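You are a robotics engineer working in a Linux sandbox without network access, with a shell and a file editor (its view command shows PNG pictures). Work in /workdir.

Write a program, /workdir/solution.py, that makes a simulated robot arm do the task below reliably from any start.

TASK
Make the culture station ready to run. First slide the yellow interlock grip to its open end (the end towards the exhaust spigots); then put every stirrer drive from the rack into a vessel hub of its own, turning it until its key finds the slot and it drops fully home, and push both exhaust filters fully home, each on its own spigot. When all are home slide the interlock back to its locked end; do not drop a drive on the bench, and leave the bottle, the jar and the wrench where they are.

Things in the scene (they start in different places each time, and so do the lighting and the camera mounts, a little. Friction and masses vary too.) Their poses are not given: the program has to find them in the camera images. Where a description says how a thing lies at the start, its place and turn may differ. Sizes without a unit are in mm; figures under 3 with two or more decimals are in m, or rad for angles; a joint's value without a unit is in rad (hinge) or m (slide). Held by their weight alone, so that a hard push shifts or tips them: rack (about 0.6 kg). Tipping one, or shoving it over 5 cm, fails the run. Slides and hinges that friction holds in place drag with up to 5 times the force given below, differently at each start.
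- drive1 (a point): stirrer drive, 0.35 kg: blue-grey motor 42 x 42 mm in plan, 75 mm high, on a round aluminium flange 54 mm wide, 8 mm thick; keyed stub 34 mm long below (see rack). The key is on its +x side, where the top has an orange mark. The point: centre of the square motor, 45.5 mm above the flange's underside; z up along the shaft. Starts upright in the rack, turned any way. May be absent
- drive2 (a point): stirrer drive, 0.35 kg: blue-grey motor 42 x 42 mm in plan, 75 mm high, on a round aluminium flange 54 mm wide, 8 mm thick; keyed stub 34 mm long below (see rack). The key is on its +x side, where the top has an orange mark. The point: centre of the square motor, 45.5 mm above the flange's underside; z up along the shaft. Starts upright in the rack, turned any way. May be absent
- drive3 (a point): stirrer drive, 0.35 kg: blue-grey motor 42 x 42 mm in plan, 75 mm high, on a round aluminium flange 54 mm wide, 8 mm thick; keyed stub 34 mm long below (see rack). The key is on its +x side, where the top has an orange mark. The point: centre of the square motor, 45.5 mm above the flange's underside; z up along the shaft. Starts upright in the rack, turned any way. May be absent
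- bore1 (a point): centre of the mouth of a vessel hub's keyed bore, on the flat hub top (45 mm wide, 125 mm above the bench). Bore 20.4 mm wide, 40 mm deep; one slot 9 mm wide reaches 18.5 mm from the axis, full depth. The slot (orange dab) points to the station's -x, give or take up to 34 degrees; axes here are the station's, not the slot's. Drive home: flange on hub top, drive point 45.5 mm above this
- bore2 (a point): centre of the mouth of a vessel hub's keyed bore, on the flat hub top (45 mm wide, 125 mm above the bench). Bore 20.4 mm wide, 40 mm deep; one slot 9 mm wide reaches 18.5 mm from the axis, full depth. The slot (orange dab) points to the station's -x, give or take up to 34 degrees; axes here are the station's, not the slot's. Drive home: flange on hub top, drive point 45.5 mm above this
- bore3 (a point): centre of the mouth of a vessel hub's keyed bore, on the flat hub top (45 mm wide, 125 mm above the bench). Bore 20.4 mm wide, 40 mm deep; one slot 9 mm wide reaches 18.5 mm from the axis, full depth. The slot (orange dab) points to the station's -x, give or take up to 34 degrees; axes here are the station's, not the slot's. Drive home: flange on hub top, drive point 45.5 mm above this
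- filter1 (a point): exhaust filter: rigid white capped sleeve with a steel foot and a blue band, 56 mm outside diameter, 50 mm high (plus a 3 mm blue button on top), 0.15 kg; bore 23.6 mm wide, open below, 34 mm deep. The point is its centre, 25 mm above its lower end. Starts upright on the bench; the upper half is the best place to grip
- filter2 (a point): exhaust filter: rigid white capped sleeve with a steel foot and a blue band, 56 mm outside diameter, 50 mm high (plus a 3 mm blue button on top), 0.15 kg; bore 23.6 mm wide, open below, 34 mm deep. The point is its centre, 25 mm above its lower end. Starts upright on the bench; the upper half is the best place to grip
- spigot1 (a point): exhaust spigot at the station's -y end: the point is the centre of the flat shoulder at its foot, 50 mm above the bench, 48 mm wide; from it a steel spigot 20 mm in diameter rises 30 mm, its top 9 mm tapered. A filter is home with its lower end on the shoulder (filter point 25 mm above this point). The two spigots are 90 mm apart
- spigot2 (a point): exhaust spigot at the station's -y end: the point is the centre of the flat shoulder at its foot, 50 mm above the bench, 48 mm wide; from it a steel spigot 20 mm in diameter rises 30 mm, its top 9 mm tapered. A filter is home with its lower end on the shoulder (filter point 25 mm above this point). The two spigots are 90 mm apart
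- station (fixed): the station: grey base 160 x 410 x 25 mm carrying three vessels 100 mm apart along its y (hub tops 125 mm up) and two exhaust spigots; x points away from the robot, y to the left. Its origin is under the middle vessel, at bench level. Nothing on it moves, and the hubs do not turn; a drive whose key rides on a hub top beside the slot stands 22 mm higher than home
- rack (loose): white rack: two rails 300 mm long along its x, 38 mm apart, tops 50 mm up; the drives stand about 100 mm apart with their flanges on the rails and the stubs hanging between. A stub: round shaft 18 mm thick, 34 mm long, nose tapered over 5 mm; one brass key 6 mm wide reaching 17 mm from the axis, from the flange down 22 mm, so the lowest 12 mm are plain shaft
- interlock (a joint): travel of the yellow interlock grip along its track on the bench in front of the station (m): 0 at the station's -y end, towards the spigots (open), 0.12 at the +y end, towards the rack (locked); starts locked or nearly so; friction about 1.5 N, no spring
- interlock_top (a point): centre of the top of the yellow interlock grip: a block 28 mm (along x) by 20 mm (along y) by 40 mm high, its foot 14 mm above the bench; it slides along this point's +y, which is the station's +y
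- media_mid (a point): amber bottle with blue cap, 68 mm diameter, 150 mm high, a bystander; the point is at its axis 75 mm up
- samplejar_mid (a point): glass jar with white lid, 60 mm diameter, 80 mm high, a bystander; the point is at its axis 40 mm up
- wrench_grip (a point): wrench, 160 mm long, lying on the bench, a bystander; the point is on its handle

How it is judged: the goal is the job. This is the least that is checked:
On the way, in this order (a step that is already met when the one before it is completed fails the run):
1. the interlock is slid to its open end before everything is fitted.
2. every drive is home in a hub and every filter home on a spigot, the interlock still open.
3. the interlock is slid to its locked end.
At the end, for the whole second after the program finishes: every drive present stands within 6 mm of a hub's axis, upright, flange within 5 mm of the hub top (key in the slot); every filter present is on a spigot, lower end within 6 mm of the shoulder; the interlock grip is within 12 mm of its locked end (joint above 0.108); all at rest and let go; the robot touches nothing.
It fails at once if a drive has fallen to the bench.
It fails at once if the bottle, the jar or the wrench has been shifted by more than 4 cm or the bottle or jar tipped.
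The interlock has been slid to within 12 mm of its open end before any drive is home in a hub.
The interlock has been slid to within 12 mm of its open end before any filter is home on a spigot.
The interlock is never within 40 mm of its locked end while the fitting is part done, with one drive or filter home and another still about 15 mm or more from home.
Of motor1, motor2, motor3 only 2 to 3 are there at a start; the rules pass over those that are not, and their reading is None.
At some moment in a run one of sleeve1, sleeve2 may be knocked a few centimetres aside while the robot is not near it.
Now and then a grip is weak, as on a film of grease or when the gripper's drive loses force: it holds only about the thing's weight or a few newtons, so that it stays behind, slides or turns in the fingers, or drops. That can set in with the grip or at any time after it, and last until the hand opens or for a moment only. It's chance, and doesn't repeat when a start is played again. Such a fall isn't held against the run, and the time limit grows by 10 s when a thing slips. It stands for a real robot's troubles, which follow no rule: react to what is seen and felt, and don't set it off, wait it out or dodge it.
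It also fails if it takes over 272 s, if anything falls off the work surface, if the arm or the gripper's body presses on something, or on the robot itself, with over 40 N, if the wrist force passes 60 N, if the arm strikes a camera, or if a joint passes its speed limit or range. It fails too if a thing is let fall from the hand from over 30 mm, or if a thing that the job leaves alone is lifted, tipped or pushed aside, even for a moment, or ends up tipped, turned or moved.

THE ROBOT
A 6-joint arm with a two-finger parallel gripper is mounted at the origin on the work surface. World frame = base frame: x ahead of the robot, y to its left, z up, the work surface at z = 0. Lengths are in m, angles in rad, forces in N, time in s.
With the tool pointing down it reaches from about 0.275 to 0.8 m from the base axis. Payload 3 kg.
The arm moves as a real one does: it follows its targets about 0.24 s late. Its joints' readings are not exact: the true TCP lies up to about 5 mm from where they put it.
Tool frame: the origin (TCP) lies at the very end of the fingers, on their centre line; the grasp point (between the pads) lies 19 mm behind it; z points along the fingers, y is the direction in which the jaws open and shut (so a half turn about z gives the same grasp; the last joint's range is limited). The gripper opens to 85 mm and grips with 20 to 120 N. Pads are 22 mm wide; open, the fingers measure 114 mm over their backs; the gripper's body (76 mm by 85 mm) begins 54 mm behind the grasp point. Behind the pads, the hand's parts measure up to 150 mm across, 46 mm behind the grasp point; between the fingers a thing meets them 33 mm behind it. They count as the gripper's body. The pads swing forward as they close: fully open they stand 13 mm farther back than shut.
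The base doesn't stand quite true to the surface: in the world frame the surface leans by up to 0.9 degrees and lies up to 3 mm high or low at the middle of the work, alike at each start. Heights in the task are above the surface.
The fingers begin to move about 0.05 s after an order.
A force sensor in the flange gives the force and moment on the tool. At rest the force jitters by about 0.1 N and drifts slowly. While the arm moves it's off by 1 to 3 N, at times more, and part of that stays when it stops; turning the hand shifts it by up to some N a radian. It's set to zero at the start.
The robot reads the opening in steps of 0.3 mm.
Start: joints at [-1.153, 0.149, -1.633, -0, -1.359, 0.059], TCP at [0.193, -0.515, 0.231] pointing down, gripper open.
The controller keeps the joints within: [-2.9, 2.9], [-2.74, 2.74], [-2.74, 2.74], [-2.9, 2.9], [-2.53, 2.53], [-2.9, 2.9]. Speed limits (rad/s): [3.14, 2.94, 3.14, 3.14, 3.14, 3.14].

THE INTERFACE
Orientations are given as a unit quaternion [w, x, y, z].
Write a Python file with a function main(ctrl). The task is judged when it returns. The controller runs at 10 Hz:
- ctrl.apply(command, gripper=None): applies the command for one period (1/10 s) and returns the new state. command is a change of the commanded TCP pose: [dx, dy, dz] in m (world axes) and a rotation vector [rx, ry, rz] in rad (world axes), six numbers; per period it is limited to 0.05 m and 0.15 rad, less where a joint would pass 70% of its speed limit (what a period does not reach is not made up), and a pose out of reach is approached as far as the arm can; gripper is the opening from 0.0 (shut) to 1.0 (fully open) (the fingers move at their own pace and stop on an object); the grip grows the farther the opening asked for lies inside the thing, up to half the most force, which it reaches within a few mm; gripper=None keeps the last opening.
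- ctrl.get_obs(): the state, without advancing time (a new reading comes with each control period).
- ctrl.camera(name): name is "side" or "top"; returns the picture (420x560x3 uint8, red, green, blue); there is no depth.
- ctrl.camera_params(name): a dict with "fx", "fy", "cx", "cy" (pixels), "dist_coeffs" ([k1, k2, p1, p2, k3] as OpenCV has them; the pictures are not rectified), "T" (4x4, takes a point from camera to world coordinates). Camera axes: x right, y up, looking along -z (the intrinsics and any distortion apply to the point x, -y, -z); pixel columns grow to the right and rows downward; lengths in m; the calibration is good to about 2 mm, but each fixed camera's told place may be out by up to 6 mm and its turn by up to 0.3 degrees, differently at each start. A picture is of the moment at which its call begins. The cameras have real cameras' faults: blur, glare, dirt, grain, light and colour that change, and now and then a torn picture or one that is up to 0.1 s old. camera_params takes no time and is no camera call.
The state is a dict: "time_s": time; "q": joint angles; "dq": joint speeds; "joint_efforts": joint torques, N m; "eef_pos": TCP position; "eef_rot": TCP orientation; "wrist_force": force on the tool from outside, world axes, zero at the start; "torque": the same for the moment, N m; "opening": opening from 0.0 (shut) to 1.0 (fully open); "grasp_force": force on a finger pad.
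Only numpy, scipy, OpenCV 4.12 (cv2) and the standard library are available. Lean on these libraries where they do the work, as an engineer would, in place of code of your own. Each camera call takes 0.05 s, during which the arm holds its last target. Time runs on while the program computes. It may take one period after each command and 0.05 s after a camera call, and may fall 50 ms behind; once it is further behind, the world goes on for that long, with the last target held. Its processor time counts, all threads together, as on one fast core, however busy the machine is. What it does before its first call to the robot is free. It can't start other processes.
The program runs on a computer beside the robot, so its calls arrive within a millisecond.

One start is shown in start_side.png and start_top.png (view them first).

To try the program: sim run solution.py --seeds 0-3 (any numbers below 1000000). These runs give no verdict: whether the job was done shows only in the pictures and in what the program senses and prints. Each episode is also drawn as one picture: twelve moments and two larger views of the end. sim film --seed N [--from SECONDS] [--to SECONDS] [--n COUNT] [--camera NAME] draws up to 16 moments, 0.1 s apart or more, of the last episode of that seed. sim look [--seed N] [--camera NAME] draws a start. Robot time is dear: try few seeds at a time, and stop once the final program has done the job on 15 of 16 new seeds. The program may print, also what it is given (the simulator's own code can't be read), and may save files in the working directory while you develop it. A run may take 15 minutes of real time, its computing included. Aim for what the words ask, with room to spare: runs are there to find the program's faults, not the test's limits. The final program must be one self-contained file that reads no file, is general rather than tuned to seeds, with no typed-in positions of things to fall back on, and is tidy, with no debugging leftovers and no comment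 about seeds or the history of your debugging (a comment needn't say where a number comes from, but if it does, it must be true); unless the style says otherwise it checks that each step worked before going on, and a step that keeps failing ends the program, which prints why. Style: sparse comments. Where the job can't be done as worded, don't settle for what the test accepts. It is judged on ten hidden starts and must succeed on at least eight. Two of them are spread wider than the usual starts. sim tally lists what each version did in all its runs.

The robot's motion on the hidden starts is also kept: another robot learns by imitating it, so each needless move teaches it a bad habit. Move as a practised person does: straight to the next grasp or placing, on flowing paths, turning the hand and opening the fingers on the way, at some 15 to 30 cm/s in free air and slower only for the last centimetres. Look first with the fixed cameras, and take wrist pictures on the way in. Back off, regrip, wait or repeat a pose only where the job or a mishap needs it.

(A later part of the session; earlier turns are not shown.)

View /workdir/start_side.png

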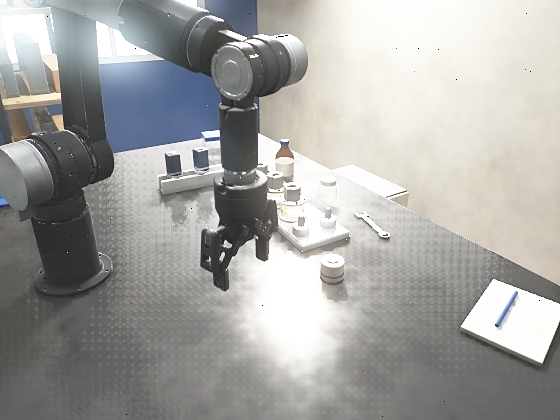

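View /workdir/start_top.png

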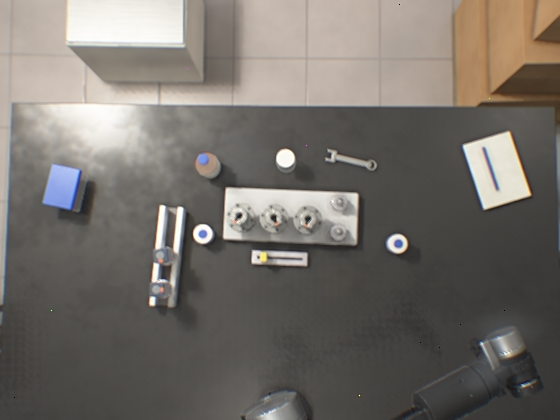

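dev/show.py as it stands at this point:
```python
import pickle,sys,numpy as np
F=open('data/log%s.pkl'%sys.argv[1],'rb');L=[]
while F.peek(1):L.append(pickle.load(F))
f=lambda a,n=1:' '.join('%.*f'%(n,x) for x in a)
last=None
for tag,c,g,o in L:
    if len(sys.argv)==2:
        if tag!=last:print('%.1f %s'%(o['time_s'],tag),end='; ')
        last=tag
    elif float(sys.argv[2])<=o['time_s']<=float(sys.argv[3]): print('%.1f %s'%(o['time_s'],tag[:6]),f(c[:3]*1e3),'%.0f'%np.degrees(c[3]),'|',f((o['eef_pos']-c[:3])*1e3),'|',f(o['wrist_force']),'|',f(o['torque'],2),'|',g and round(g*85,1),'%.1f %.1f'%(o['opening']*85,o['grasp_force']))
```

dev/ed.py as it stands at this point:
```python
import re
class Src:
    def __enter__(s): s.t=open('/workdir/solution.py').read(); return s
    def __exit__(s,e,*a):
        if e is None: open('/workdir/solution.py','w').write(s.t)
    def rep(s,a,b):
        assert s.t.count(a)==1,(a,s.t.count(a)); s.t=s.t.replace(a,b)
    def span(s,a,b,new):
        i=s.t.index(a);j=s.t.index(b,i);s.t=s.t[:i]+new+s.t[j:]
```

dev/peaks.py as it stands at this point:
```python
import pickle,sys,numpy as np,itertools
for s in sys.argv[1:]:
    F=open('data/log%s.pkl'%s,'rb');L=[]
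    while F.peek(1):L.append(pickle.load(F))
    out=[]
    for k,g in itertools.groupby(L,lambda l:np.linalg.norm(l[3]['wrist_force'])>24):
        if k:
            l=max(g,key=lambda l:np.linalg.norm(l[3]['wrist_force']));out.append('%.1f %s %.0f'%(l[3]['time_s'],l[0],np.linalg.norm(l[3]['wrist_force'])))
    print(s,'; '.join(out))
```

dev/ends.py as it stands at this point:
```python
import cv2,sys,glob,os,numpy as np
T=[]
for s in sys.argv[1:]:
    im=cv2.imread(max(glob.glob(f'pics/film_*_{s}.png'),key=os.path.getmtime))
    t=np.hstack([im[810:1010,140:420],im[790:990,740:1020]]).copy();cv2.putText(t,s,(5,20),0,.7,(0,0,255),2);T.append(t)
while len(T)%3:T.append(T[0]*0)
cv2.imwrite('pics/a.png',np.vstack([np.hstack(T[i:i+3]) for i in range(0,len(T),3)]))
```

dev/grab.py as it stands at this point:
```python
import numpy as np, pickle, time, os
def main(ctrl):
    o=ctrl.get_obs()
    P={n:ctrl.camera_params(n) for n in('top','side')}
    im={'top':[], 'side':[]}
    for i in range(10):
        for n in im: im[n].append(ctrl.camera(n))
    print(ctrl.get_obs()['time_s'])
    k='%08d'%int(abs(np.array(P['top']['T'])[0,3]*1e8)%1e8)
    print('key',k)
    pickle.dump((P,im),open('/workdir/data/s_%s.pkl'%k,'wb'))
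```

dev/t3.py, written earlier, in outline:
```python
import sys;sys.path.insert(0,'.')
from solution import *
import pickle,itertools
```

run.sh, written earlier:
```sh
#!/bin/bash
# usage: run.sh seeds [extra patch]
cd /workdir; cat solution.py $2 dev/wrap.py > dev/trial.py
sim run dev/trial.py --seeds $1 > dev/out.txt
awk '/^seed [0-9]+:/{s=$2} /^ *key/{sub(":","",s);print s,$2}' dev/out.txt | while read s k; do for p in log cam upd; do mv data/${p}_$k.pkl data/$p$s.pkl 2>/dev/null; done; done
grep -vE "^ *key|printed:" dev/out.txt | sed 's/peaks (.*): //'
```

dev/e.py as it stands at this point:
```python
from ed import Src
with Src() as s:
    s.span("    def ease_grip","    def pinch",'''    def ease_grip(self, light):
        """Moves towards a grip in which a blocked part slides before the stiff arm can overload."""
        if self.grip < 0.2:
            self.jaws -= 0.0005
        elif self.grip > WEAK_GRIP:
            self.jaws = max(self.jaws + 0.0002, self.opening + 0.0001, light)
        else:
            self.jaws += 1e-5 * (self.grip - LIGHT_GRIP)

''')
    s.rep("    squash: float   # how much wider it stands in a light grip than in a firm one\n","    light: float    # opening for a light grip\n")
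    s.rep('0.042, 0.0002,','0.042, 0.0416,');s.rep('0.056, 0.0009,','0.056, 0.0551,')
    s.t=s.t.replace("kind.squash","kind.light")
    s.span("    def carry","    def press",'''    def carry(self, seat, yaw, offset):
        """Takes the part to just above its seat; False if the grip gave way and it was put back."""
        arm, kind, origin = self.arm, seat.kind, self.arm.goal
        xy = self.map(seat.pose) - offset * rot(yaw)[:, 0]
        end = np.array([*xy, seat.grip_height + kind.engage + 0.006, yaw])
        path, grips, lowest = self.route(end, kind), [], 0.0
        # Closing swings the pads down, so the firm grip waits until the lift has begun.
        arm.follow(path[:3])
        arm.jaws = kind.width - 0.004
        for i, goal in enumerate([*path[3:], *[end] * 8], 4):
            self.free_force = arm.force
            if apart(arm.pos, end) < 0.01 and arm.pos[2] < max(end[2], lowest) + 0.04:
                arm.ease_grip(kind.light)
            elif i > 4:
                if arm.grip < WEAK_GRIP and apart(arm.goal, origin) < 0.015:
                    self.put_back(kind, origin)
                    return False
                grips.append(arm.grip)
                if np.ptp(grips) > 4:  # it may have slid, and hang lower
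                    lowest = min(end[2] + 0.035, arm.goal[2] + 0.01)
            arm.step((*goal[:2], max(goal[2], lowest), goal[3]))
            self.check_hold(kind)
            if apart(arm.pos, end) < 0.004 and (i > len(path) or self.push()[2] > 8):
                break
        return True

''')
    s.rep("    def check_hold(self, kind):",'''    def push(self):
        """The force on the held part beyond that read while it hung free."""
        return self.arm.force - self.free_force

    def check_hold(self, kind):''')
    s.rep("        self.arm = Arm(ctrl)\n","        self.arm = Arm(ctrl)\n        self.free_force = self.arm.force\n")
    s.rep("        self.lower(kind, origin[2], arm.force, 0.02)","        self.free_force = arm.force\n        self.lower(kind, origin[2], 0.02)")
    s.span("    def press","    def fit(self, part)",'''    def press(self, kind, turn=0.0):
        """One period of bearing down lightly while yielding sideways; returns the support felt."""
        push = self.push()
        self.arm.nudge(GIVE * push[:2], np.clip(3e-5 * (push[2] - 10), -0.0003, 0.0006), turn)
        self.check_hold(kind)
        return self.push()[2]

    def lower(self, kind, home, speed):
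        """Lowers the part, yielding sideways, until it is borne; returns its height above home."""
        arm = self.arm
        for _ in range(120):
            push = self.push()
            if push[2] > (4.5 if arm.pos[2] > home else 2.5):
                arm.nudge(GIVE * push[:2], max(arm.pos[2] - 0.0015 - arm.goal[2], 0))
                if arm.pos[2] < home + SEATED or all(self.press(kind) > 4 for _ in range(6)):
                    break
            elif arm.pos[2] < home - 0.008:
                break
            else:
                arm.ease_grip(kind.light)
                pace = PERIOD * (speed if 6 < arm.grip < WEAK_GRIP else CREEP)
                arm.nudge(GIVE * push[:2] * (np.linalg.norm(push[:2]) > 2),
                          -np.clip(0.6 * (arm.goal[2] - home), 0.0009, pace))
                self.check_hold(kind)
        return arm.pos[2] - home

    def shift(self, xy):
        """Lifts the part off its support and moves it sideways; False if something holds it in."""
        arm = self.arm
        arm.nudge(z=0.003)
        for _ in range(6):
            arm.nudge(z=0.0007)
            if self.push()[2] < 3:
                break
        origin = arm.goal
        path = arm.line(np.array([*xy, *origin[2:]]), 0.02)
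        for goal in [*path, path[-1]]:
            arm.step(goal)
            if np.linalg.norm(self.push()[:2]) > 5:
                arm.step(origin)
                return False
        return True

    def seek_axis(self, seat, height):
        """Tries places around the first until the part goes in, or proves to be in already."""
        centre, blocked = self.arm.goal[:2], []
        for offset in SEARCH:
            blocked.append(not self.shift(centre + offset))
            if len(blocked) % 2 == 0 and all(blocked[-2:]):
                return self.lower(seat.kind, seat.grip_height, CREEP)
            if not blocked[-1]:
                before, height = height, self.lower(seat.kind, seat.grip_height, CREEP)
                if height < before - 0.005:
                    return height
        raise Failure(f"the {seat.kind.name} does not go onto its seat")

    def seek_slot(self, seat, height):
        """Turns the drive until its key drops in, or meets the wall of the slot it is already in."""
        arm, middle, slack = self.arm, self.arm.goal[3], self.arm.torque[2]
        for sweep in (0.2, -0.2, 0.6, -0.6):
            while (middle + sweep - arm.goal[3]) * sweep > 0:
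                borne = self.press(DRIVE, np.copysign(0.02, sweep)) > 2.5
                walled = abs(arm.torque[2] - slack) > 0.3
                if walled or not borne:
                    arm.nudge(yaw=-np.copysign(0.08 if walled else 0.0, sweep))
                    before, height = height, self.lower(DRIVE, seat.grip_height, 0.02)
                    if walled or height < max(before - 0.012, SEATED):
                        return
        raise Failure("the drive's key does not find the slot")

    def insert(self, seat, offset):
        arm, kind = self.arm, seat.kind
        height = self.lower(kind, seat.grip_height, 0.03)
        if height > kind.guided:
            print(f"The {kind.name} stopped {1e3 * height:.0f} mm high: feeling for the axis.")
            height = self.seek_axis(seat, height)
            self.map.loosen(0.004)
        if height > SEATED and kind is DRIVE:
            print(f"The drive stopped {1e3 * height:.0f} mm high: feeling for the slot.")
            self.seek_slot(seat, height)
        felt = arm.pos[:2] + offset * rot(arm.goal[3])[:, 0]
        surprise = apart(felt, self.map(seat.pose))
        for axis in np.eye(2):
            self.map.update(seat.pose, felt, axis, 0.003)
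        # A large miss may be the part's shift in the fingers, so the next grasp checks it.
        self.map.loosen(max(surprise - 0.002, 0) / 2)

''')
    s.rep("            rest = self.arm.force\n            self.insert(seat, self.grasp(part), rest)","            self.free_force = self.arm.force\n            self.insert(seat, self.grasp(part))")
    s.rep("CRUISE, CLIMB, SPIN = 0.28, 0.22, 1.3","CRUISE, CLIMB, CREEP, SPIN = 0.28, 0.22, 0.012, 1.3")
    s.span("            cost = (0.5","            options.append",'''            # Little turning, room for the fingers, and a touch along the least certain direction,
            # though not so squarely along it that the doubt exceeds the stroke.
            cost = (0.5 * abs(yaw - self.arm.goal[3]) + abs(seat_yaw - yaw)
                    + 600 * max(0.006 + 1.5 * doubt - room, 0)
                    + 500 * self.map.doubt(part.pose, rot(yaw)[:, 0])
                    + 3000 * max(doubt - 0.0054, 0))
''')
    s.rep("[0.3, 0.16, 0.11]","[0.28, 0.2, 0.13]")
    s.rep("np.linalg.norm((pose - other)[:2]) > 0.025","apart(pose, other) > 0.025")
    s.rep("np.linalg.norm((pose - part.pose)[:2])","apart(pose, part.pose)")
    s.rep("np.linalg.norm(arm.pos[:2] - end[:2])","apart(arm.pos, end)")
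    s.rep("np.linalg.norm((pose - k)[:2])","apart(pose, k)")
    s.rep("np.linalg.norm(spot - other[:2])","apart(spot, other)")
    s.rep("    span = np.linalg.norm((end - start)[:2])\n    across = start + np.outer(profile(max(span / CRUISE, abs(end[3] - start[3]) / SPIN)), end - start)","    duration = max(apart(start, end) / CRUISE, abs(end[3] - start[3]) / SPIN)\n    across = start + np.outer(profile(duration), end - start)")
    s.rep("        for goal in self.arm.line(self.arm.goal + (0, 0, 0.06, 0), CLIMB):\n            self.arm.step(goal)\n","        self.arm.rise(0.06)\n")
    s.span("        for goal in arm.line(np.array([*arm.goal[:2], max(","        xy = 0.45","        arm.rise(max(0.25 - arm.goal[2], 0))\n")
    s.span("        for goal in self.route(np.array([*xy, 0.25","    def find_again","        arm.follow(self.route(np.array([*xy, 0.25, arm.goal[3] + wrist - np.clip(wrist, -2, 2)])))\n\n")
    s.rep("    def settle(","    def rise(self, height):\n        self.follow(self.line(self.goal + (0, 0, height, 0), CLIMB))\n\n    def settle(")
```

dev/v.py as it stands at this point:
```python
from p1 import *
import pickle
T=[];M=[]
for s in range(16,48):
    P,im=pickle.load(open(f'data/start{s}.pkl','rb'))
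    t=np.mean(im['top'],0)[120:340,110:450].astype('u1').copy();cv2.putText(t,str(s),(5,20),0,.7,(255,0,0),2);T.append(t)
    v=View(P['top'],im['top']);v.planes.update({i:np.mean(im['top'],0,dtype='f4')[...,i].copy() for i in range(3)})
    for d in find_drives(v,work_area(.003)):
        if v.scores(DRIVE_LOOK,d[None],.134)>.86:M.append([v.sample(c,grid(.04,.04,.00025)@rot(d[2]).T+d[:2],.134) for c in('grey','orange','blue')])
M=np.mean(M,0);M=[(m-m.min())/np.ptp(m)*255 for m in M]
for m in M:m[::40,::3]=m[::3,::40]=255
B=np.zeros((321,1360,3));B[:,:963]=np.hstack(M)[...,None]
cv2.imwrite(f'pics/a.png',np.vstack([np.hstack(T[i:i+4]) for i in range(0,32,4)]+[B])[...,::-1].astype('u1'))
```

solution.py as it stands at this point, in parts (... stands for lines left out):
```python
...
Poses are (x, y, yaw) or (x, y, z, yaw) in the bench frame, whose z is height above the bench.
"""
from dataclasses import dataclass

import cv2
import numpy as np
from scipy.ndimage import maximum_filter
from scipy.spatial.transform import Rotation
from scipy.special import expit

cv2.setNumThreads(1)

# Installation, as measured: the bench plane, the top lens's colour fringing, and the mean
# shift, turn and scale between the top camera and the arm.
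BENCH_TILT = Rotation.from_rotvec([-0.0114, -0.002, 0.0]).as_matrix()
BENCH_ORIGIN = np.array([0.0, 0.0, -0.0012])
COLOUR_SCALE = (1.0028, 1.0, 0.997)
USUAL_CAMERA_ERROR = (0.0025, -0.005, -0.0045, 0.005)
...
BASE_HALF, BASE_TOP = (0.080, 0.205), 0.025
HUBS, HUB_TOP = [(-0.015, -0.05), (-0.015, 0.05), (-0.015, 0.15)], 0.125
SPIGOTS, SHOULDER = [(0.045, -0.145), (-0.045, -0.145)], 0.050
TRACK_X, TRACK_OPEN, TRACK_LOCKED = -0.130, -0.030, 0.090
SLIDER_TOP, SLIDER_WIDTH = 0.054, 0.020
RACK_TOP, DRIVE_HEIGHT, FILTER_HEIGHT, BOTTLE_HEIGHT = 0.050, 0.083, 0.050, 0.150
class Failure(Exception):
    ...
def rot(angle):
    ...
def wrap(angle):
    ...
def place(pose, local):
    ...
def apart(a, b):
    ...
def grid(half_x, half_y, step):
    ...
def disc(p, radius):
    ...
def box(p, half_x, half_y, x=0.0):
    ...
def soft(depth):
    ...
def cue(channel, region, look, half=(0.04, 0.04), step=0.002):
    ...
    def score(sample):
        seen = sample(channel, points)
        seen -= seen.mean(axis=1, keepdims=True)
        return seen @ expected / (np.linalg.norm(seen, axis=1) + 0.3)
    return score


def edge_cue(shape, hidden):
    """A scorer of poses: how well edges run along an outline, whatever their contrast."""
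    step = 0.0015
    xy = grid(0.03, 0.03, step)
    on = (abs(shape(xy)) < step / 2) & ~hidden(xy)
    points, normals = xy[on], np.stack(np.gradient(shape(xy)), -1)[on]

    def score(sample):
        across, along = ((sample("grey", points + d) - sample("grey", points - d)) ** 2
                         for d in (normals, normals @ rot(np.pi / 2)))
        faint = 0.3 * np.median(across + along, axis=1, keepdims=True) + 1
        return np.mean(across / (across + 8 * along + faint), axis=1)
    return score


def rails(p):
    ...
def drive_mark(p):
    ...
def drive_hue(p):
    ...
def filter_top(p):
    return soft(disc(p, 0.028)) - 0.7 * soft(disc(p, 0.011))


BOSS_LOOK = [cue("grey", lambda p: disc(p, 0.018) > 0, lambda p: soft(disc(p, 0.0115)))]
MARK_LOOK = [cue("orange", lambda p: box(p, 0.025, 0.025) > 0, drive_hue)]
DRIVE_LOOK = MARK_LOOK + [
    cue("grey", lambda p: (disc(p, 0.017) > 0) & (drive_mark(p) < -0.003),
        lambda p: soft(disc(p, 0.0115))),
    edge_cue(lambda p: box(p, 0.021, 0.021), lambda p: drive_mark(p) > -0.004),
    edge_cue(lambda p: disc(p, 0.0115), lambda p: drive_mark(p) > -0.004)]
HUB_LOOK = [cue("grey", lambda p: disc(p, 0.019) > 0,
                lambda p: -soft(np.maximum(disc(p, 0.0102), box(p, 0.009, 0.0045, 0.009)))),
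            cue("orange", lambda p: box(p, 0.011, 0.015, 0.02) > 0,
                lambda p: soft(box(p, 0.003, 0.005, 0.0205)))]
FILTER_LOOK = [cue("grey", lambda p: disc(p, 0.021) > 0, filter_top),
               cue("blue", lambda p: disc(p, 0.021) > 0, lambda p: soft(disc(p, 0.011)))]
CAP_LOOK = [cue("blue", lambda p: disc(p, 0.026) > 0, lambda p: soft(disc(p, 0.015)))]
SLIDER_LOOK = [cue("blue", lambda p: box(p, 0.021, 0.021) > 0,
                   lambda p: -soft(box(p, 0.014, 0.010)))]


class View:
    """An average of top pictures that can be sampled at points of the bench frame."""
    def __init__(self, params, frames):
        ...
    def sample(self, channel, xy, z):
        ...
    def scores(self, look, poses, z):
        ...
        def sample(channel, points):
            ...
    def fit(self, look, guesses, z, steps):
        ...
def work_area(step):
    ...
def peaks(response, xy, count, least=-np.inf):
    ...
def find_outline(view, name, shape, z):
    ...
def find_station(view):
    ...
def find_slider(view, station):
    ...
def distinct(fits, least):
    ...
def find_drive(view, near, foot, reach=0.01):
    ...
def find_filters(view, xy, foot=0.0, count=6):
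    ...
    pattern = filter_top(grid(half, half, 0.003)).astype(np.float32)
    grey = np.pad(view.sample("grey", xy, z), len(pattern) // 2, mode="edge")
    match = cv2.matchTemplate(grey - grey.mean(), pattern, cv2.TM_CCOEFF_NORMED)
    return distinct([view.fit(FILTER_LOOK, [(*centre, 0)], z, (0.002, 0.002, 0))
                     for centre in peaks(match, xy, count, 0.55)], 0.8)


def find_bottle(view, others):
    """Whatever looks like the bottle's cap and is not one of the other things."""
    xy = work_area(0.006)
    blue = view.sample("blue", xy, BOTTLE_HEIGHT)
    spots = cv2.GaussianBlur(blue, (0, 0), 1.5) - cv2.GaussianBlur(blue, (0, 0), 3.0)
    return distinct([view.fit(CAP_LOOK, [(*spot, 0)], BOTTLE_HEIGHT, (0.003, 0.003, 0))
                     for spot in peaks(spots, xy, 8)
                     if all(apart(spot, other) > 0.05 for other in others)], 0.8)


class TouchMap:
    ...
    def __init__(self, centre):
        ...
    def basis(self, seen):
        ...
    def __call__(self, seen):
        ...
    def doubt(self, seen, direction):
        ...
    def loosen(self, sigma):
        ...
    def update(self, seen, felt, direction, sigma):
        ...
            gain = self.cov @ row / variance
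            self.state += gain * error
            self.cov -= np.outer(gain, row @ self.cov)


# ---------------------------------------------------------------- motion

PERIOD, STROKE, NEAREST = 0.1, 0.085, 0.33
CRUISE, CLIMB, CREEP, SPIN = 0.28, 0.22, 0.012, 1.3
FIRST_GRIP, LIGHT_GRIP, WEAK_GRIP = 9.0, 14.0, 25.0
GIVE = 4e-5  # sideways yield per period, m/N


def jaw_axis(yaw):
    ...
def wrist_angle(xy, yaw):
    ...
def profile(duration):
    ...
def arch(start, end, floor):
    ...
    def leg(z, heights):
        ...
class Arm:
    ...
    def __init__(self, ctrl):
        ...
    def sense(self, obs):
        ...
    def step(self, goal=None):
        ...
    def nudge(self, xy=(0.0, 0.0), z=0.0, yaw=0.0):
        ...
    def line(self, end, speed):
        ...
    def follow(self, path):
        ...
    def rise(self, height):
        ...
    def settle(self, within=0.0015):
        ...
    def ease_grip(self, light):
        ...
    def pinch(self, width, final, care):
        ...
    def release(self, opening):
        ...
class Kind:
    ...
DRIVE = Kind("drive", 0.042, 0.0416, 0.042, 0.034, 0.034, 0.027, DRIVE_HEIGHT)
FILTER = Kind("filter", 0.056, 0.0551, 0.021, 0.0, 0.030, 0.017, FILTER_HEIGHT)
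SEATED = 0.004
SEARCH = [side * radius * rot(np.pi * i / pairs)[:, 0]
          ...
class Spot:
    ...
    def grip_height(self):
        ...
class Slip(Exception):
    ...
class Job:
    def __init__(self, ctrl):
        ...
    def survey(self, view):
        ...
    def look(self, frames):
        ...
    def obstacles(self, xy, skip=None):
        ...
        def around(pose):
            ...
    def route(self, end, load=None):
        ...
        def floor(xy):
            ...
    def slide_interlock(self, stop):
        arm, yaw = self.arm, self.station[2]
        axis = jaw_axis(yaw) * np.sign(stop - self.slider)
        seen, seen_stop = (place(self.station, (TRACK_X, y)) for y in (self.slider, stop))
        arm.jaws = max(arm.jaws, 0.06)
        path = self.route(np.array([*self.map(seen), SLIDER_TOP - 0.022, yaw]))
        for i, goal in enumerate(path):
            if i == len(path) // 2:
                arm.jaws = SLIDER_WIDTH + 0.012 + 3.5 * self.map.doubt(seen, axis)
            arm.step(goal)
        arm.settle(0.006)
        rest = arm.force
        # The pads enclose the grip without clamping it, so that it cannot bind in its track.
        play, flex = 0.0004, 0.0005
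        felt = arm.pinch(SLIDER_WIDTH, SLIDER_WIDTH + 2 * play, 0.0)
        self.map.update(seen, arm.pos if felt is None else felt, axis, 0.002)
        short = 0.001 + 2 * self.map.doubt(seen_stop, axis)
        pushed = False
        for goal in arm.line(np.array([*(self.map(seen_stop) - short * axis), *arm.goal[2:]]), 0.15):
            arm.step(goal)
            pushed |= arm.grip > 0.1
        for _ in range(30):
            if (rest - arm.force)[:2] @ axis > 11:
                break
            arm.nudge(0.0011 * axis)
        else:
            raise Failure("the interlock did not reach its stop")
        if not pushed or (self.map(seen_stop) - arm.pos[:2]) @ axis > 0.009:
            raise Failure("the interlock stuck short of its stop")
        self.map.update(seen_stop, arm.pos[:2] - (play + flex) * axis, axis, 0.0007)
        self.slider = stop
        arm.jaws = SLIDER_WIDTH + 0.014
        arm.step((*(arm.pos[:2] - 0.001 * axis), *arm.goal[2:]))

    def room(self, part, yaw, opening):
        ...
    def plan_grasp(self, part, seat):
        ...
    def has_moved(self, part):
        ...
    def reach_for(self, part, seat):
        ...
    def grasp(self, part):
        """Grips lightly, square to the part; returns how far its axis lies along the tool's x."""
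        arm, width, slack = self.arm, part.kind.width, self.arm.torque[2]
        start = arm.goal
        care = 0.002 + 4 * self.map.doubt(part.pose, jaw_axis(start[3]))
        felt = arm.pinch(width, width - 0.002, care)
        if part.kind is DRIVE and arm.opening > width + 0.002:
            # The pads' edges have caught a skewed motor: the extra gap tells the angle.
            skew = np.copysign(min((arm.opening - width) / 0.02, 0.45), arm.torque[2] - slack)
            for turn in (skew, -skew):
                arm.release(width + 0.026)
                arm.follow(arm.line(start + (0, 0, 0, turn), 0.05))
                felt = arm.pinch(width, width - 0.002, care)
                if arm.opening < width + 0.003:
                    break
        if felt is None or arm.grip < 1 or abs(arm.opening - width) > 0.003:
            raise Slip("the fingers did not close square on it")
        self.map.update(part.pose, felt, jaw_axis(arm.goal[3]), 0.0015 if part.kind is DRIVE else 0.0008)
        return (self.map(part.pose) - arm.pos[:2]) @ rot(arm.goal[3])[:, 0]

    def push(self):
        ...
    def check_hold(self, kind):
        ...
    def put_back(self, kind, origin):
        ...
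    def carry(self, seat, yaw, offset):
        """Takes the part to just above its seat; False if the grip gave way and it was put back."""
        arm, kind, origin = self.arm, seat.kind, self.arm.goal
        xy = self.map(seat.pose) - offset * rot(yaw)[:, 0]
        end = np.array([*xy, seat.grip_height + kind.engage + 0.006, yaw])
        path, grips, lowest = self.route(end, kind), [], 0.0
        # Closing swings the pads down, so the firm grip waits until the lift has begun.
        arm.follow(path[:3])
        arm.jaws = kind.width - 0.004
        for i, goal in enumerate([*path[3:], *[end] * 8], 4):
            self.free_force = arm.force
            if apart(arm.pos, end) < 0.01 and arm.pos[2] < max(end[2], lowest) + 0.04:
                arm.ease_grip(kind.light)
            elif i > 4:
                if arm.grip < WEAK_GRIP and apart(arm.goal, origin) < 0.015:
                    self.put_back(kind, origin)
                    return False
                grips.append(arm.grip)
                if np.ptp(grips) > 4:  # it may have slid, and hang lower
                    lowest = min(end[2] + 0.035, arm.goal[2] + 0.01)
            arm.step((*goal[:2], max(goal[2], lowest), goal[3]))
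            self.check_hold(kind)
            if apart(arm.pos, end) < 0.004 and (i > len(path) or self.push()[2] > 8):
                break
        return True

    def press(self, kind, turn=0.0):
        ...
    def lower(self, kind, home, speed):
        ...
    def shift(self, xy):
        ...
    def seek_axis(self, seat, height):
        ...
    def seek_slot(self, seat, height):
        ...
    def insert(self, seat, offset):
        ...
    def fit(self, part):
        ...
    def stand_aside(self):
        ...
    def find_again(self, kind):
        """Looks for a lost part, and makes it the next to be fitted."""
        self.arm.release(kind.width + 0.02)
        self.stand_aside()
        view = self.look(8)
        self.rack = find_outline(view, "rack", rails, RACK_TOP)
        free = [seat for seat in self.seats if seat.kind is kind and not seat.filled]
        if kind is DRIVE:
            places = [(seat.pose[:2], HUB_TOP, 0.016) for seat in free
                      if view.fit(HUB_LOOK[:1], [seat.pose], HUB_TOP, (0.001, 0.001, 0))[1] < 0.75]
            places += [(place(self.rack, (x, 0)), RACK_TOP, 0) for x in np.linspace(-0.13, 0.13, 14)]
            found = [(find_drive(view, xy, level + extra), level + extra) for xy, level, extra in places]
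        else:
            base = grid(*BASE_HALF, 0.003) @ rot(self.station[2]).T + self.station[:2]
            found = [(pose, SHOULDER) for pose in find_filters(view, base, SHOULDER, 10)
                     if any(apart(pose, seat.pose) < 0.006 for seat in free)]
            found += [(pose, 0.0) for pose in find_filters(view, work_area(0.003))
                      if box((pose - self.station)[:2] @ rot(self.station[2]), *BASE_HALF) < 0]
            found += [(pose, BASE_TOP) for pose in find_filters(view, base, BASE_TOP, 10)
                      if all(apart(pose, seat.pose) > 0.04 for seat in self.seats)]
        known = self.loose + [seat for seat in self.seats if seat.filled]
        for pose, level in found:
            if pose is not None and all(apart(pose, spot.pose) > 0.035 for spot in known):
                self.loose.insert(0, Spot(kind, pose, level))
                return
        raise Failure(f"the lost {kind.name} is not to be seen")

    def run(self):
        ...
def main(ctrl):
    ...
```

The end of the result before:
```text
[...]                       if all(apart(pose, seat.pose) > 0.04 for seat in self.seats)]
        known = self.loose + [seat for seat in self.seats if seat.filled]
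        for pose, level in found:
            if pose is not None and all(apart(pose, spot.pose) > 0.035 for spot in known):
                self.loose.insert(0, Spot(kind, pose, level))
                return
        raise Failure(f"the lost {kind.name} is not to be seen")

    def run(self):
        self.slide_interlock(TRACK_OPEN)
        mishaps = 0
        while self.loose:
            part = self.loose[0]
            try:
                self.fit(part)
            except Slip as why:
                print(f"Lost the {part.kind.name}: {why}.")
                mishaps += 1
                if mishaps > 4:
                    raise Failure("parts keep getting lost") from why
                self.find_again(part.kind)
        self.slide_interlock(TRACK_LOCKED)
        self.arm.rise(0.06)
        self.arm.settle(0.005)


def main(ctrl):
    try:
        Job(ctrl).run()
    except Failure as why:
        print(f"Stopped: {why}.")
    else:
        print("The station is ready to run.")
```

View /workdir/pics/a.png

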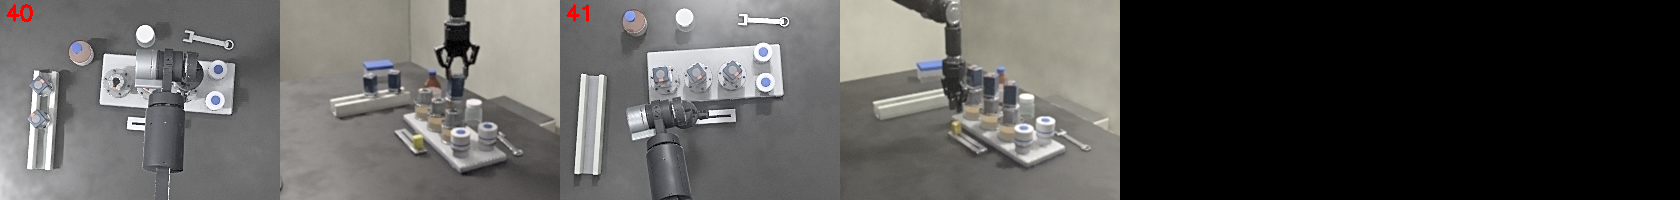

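```bash
cd /workdir; python3 dev/show.py 40 32.6 33.4; cat > dev/e.py <<'E'
from ed import Src
with Src() as s:
    s.rep("                if np.ptp(grips) > 4:  # it may have slid, and hang lower\n","                # An unsteady grip, or pads that have closed in, mean it may hang lower.\n                if np.ptp(grips) > 4 or arm.opening < kind.light - 0.0013:\n")
    s.rep("        play, flex = 0.0004, 0.0005\n","")
    s.rep("SLIDER_WIDTH + 2 * play, 0.0)","SLIDER_WIDTH + 0.0008, 0.0)")
    s.span("        if not pushed or","        self.slider = stop",'''        felt = arm.pos[:2] - ((arm.opening - SLIDER_WIDTH) / 2 + FINGER_FLEX) * axis
        if not pushed or (self.map(seen_stop) - felt) @ axis > 0.009:
            raise Failure("the interlock stuck short of its stop")
        self.map.update(seen_stop, felt, axis, 0.0007)
''')
    s.rep("PERIOD, STROKE, NEAREST = 0.1, 0.085, 0.33","PERIOD, STROKE, NEAREST, FINGER_FLEX = 0.1, 0.085, 0.33, 0.0005")
    s.rep("        self.map.update(part.pose, felt, jaw_axis(arm.goal[3]), 0.0015 if part.kind is DRIVE else 0.0008)","        sigma = 0.0015 if part.kind is DRIVE else 0.0008\n        self.map.update(part.pose, felt, jaw_axis(arm.goal[3]), sigma)")
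    s.span("            places = [(seat.pose[:2]","        else:\n            base",'''            # In a hub it is either home or riding on its key; a grip in between suits both.
            places = [(seat.pose[:2], HUB_TOP + 0.016) for seat in free
                      if view.fit(HUB_LOOK[:1], [seat.pose], HUB_TOP, (0.001, 0.001, 0))[1] < 0.75]
            places += [(place(self.rack, (x, 0)), RACK_TOP) for x in np.linspace(-0.13, 0.13, 14)]
            found = [(find_drive(view, xy, level), level) for xy, level in places]
''')
    s.rep('f"the lost {kind.name} is not to be seen"','f"the lost {kind.name} is not standing upright anywhere in view"')
E
python3 dev/e.py; (cat dev/inj.py; echo "PLAN=2") > dev/inj_.py; dev/run.sh 40 dev/inj_.py; python3 dev/peaks.py 40;  python3 dev/ends.py 40
```

View /workdir/pics/a.png

```text
32.6 carry 594.4 -83.3 226.1 -107 | -8.9 27.1 28.3 | -0.4 -0.9 -2.4 | -0.09 0.03 -0.01 | 38.0 40.1 61.5
32.7 carry 595.2 -83.4 214.4 -107 | -5.2 16.4 30.6 | 0.4 -0.7 -3.5 | -0.03 0.03 -0.01 | 38.0 40.1 61.4
32.8 carry 596.0 -83.5 208.5 -107 | -0.5 9.5 27.2 | 0.8 -2.1 -3.4 | -0.03 -0.07 0.00 | 38.0 40.1 61.4
32.9 carry 596.7 -83.6 207.0 -107 | 1.3 4.0 21.0 | 0.1 -2.5 26.4 | -0.26 0.12 -0.01 | 41.6 41.6 12.7
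33.0 carry 596.7 -83.6 207.0 -107 | 4.1 1.4 17.5 | -1.4 -3.6 54.3 | -0.50 0.52 0.01 | 41.6 41.6 25.6
33.1 carry 596.7 -83.6 207.0 -107 | 5.6 0.1 16.7 | -0.9 -3.5 60.1 | -0.60 0.51 -0.01 | 41.8 41.9 27.7
33.2 carry 596.7 -83.6 207.0 -107 | 6.7 -0.3 16.2 | -0.6 -4.0 60.9 | -0.65 0.38 -0.00 | 42.0 42.1 27.1
seed 40: ran (87.58 s, 0.18 s of it while the program computed)
  {'wrist_N': 37.45, 'joint_speed': 0.51}
    -- filter None 7.8
    -- filter high 15.9
    -- drive high2 26.6
    The drive stopped 29 mm high: feeling for the axis.
    The drive stopped 34 mm high: feeling for the slot.
    -- drive highslot 53.1
    The drive stopped 33 mm high: feeling for the axis.
    The drive stopped 33 mm high: feeling for the slot.
    -- drive off 69.1
    The station is ready to run.
    innov -9.5 1.8 7.9 0.3 0.1 1.5 0.9 -0.3 0.5 -0.6 1.3 -1.5 1.2 -2.0 1.5 2.3 3.5 -1.3 -0.7 map [12.4  1.  -5.2  6.1]
seed 40 drawn, picture: /workdir/pics/film_98_40.png
1 run
40 20.6 follow 25; 25.7 lower 38; 36.1 lower 31; 39.3 press 28
```

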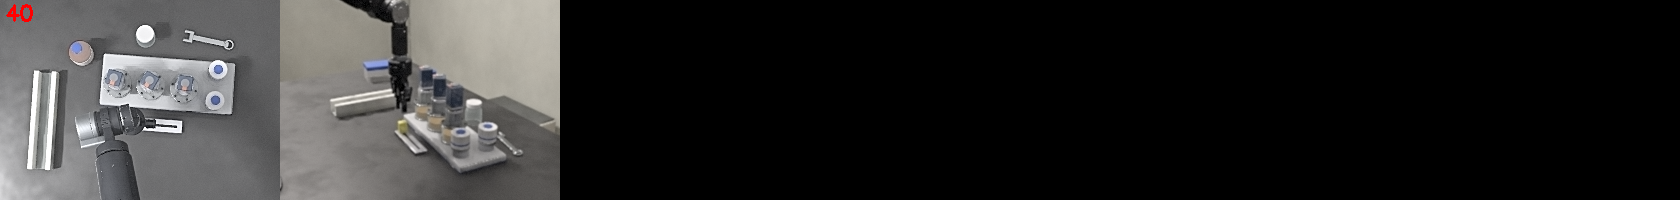

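```bash
cd /workdir; cat > dev/e.py <<'E'
from ed import Src
with Src() as s:
    s.rep("            if apart(arm.pos, end) < 0.01 and arm.pos[2] < max(end[2], lowest) + 0.04:\n","            arriving = apart(arm.pos, end) < 0.01 and arm.pos[2] < max(end[2], lowest) + 0.04\n            if arriving:\n")
    s.rep("            if apart(arm.pos, end) < 0.004 and (i > len(path) or self.push()[2] > 8):","            if (arriving and self.push()[2] > 8) or (i > len(path) and apart(arm.pos, end) < 0.004):")
E
python3 dev/e.py; md5sum solution.py; sim run solution.py --seeds 1000-1007 | grep -vE "printed:|drawn" | sed 's/peaks (.*): //'; python3 dev/ends.py $(seq 1000 1007)
```

View /workdir/pics/a.png

```text
48b7dd01910bec4b8a53f2509f3600de  solution.py
seed 1000: ran (51.16 s, 0.21 s of it while the program computed)
  {'wrist_N': 16.83, 'joint_speed': 0.45}
    The station is ready to run.
seed 1001: ran (3.27 s, 0.37 s of it while the program computed)
  {'wrist_N': 0.02, 'joint_speed': 0.0}
    Stopped: only 1 filters and 3 drives are to be seen.
seed 1002: ran (51.73 s, 0.23 s of it while the program computed)
  {'wrist_N': 20.13, 'joint_speed': 0.47}
    The station is ready to run.
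seed 1003: ran (55.13 s, 0.13 s of it while the program computed)
  {'wrist_N': 20.19, 'joint_speed': 0.51}
    The station is ready to run.
seed 1004: ran (62.08 s, 0.08 s of it while the program computed)
  {'wrist_N': 22.88, 'joint_speed': 0.52}
    The station is ready to run.
seed 1005: ran (54.45 s, 0.25 s of it while the program computed)
  {'wrist_N': 23.61, 'joint_speed': 0.46}
    The station is ready to run.
seed 1006: ran (65.51 s, 0.21 s of it while the program computed)
  {'wrist_N': 32.36, 'joint_speed': 0.5}
    The station is ready to run.
seed 1007: ran (61.58 s, 0.18 s of it while the program computed)
  {'wrist_N': 18.75, 'joint_speed': 0.53}
    The station is ready to run.
8 run
Traceback (most recent call last):
  File "/workdir/dev/ends.py", line 4, in <module>
    im=cv2.imread(max(glob.glob(f'pics/film_*_{s}.png'),key=os.path.getmtime))
                  ~~~^^^^^^^^^^^^^^^^^^^^^^^^^^^^^^^^^^^^^^^^^^^^^^^^^^^^^^^^
ValueError: max() iterable argument is empty
```

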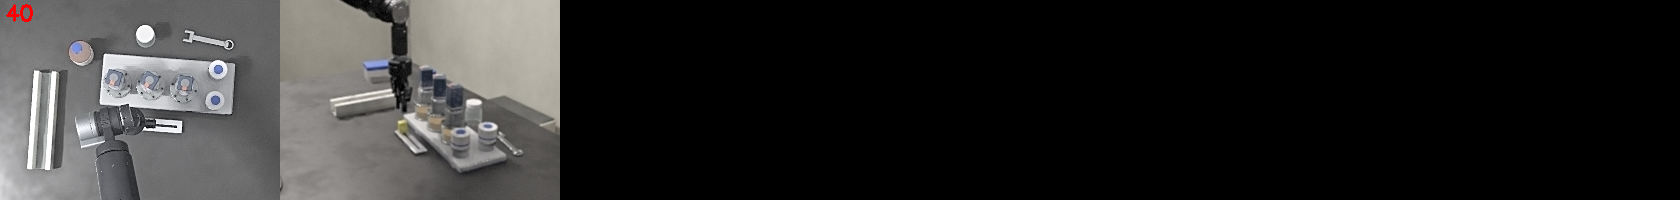

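```bash
cd /workdir; ls -t pics | head -12; sim run dev/grab.py --seeds 1001 | grep key; mv data/s_*.pkl data/start1001.pkl; cat > dev/t5.py <<'E'
from t3 import *
import solution
p,im=pickle.load(open('data/start1001.pkl','rb'));v=View(p['top'],im['top'][:8])
d0=solution.distinct
solution.distinct=lambda f,l:(print([(x[0].round(3),round(x[1],2)) for x in f]),d0(f,l))[1]
find_filters(v,work_area(.003))
cv2.imwrite('pics/a.png',cv2.resize(np.hstack([np.mean(im[n],0) for n in im]),None,fx=1.7,fy=1.7)[...,::-1].astype('u1'))
E
python3 dev/t5.py
```

View /workdir/pics/a.png

```text
film_106_1007.png
film_106_1006.png
film_106_1005.png
film_106_1004.png
film_106_1003.png
film_106_1002.png
film_106_1000.png
a.png
film_98_40.png
film_97_41.png
film_96_40.png
film_95_32.png
    key 42036796
[(array([0.539, 0.191, 0.   ]), np.float64(0.98)), (array([0.792, 0.046, 0.   ]), np.float64(0.09)), (array([0.438, 0.556, 0.   ]), np.float64(0.13)), (array([ 0.782, -0.015,  0.   ]), np.float64(0.01)), (array([0.688, 0.171, 0.   ]), np.float64(-0.02)), (array([ 0.44 , -0.109,  0.   ]), np.float64(0.2))]
```

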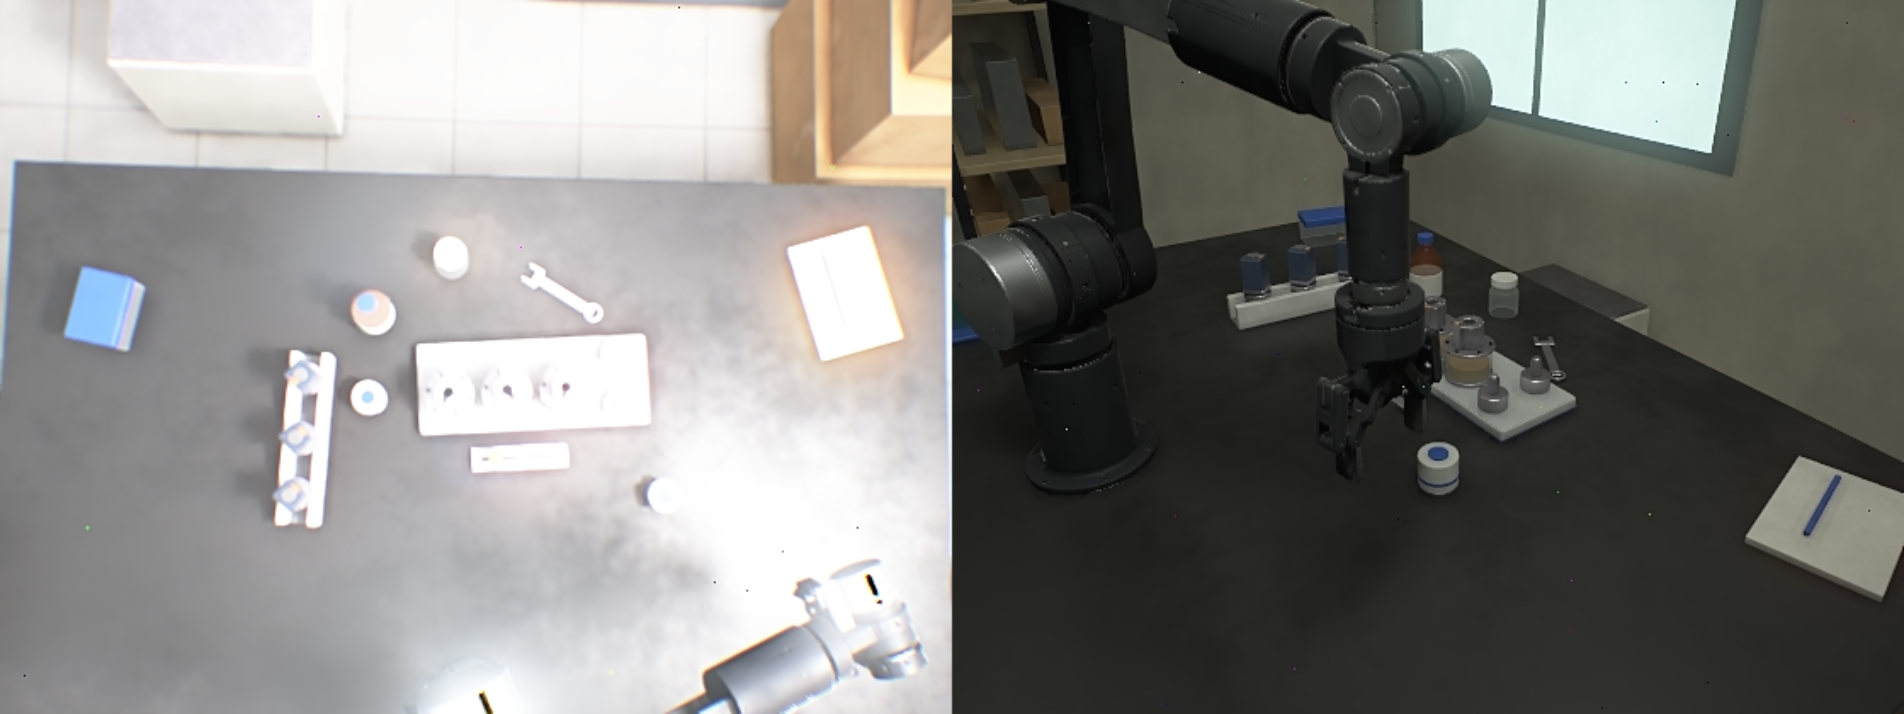

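```bash
cd /workdir; cat > dev/e.py <<'E'
from ed import Src
with Src() as s:
    s.rep("CAP_LOOK =",'''RIM_LOOK = [edge_cue(lambda p: disc(p, 0.028))]
GLARED_LOOK = FILTER_LOOK + RIM_LOOK + [edge_cue(lambda p: disc(p, 0.011))]
CAP_LOOK =''')
    s.rep("def edge_cue(shape, hidden):","def edge_cue(shape, region=lambda p: True):")
    s.rep("& ~hidden(xy)","& region(xy)")
    s.t=s.t.replace("lambda p: drive_mark(p) > -0.004","lambda p: drive_mark(p) <= -0.004")
    s.rep("def find_bottle",'''def find_glared_filter(view, hints, others):
    """A filter that glare has all but erased, from the round edges that are left; or None."""
    z, xy = FILTER_HEIGHT + 0.001, work_area(0.003)
    gx, gy = np.gradient(view.sample("grey", xy, z))
    slope = gx + 1j * gy
    patch = grid(0.033, 0.033, 0.003) @ (1, 1j)
    rings = (abs(abs(patch) - 0.011) < 0.002) + 0.4 * (abs(abs(patch) - 0.028) < 0.002)
    roundness = fftconvolve(slope ** 2 / (abs(slope) ** 2 + 0.5),
                            rings * np.exp(-2j * np.angle(patch)), "same").real
    spots = [*peaks(roundness, xy, 16)]
    for hint in hints:
        spots += [*peaks(np.where(disc(xy - hint[:2], 0.025) > 0, roundness, 0), xy, 1, 0)]
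    fits = [view.fit(GLARED_LOOK, [(*spot, 0)], z, (0.002, 0.002, 0)) for spot in spots
            if all(apart(spot, other) > 0.05 for other in others)]
    fits = [(pose, score + 0.3 * any(apart(pose, hint) < 0.025 for hint in hints))
            for pose, score in fits]
    return next(iter(distinct(fits, 0.55)), None)


def find_bottle''')
    s.rep("from scipy.spatial","from scipy.signal import fftconvolve\nfrom scipy.spatial")
E
python3 dev/e.py; cat > dev/t5.py <<'E'
from t3 import *
import solution
d0=solution.distinct;S=[]
solution.distinct=lambda f,l:(S.append([(x[0][:2].round(3).tolist(),round(float(x[1]),2)) for x in sorted(f,key=lambda x:-x[1])[:3]]),d0(f,l))[1]
for s in [1001,*range(0,48,3),11]:
    p,im=pickle.load(open(f'data/start{s}.pkl','rb'));v=View(p['top'],im['top'][:8]);sv=View(p['side'],im['side'][:2])
    st,_=find_station(v);F=find_filters(v,work_area(.003));H=find_filters(sv,work_area(.003))
    r=find_outline(v,'rack',rails,.05);D=[d for x in(-.1,0,.1) if (d:=find_drive(v,place(r,(x,0)),.05)) is not None]
    K=[f for f in F if f[1]>-.05]
    g=find_glared_filter(v,[],K+D+[place(st,a) for a in HUBS+SPIGOTS]);sc=S[-1]
    print(s,sc,'err',g is not None and round(min(apart(g,f) for f in F)*1e3,1),'side',[round(1e3*min(apart(h,f) for f in F+[g] if f is not None)) for h in H],[b[:2].round(2).tolist() for b in find_bottle(v,F+D)])
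E
python3 dev/t5.py; python3 dev/ends.py 1000 $(seq 1002 1007)
```

View /workdir/pics/a.png

```text
1001 [([0.376, -0.331], 0.74), ([0.614, -0.455], 0.46), ([0.702, 0.198], 0.46)] err 547.1 side [5] [[0.69, 0.19]]
0 [([0.36, -0.222], 0.84), ([0.769, 0.254], 0.49), ([0.183, 0.414], 0.39)] err 0.3 side [17, 15] [[0.75, 0.24]]
3 [([0.391, -0.448], 0.81), ([0.735, 0.238], 0.5), ([0.734, 0.238], 0.5)] err 0.5 side [] [[0.73, 0.23]]
6 [([0.341, -0.352], 0.85), ([0.766, 0.627], 0.27), ([0.782, 0.056], 0.25)] err 0.8 side [8] [[0.77, 0.25]]
9 [([0.407, -0.279], 0.82), ([0.723, 0.216], 0.5), ([0.449, 0.451], 0.33)] err 0.2 side [16] [[0.71, 0.21]]
12 [([0.45, -0.277], 0.87), ([0.735, 0.44], 0.47), ([0.701, -0.534], 0.42)] err 0.4 side [9] [[0.75, 0.28]]
15 [([0.342, -0.374], 0.86), ([0.724, 0.254], 0.46), ([0.78, -0.166], 0.44)] err 0.4 side [10] [[0.72, 0.24]]
18 [([0.463, -0.268], 0.77), ([0.755, 0.246], 0.5), ([0.239, -0.417], 0.38)] err 0.6 side [1] [[0.74, 0.24]]
21 [([0.515, -0.387], 0.83), ([0.73, 0.31], 0.46), ([0.824, 0.345], 0.44)] err 0.1 side [] [[0.73, 0.24]]
24 [([0.487, -0.42], 0.83), ([0.731, 0.294], 0.57), ([0.762, 0.218], 0.49)] err 0.3 side [18] [[0.75, 0.21]]
27 [([0.453, -0.317], 0.84), ([0.783, 0.163], 0.49), ([0.783, 0.163], 0.49)] err 0.1 side [14] [[0.77, 0.16]]
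30 [([0.352, -0.26], 0.87), ([0.604, -0.454], 0.37), ([0.754, 0.042], 0.37)] err 0.3 side [4] [[0.72, 0.18]]
33 [([0.352, -0.347], 0.83), ([0.356, 0.246], 0.49), ([0.708, 0.504], 0.43)] err 0.3 side [16, 10] [[0.76, 0.24]]
36 [([0.412, -0.407], 0.83), ([0.774, 0.041], 0.38), ([0.714, 0.048], 0.38)] err 0.4 side [4] [[0.74, 0.26]]
39 [([0.356, -0.295], 0.85), ([0.485, -0.269], 0.37), ([0.706, 0.192], 0.37)] err 0.3 side [6] [[0.7, 0.19]]
42 [([0.38, -0.356], 0.84), ([0.766, 0.268], 0.4), ([0.742, 0.079], 0.38)] err 0.1 side [7] [[0.76, 0.26]]
45 [([0.495, -0.35], 0.82), ([0.848, 0.17], 0.51), ([0.346, 0.62], 0.45)] err 0.1 side [17] [[0.72, 0.22]]
11 [([0.352, -0.388], 0.64), ([0.695, 0.21], 0.47), ([0.736, -0.152], 0.33)] err 0.7 side [10] [[0.68, 0.2]]
```

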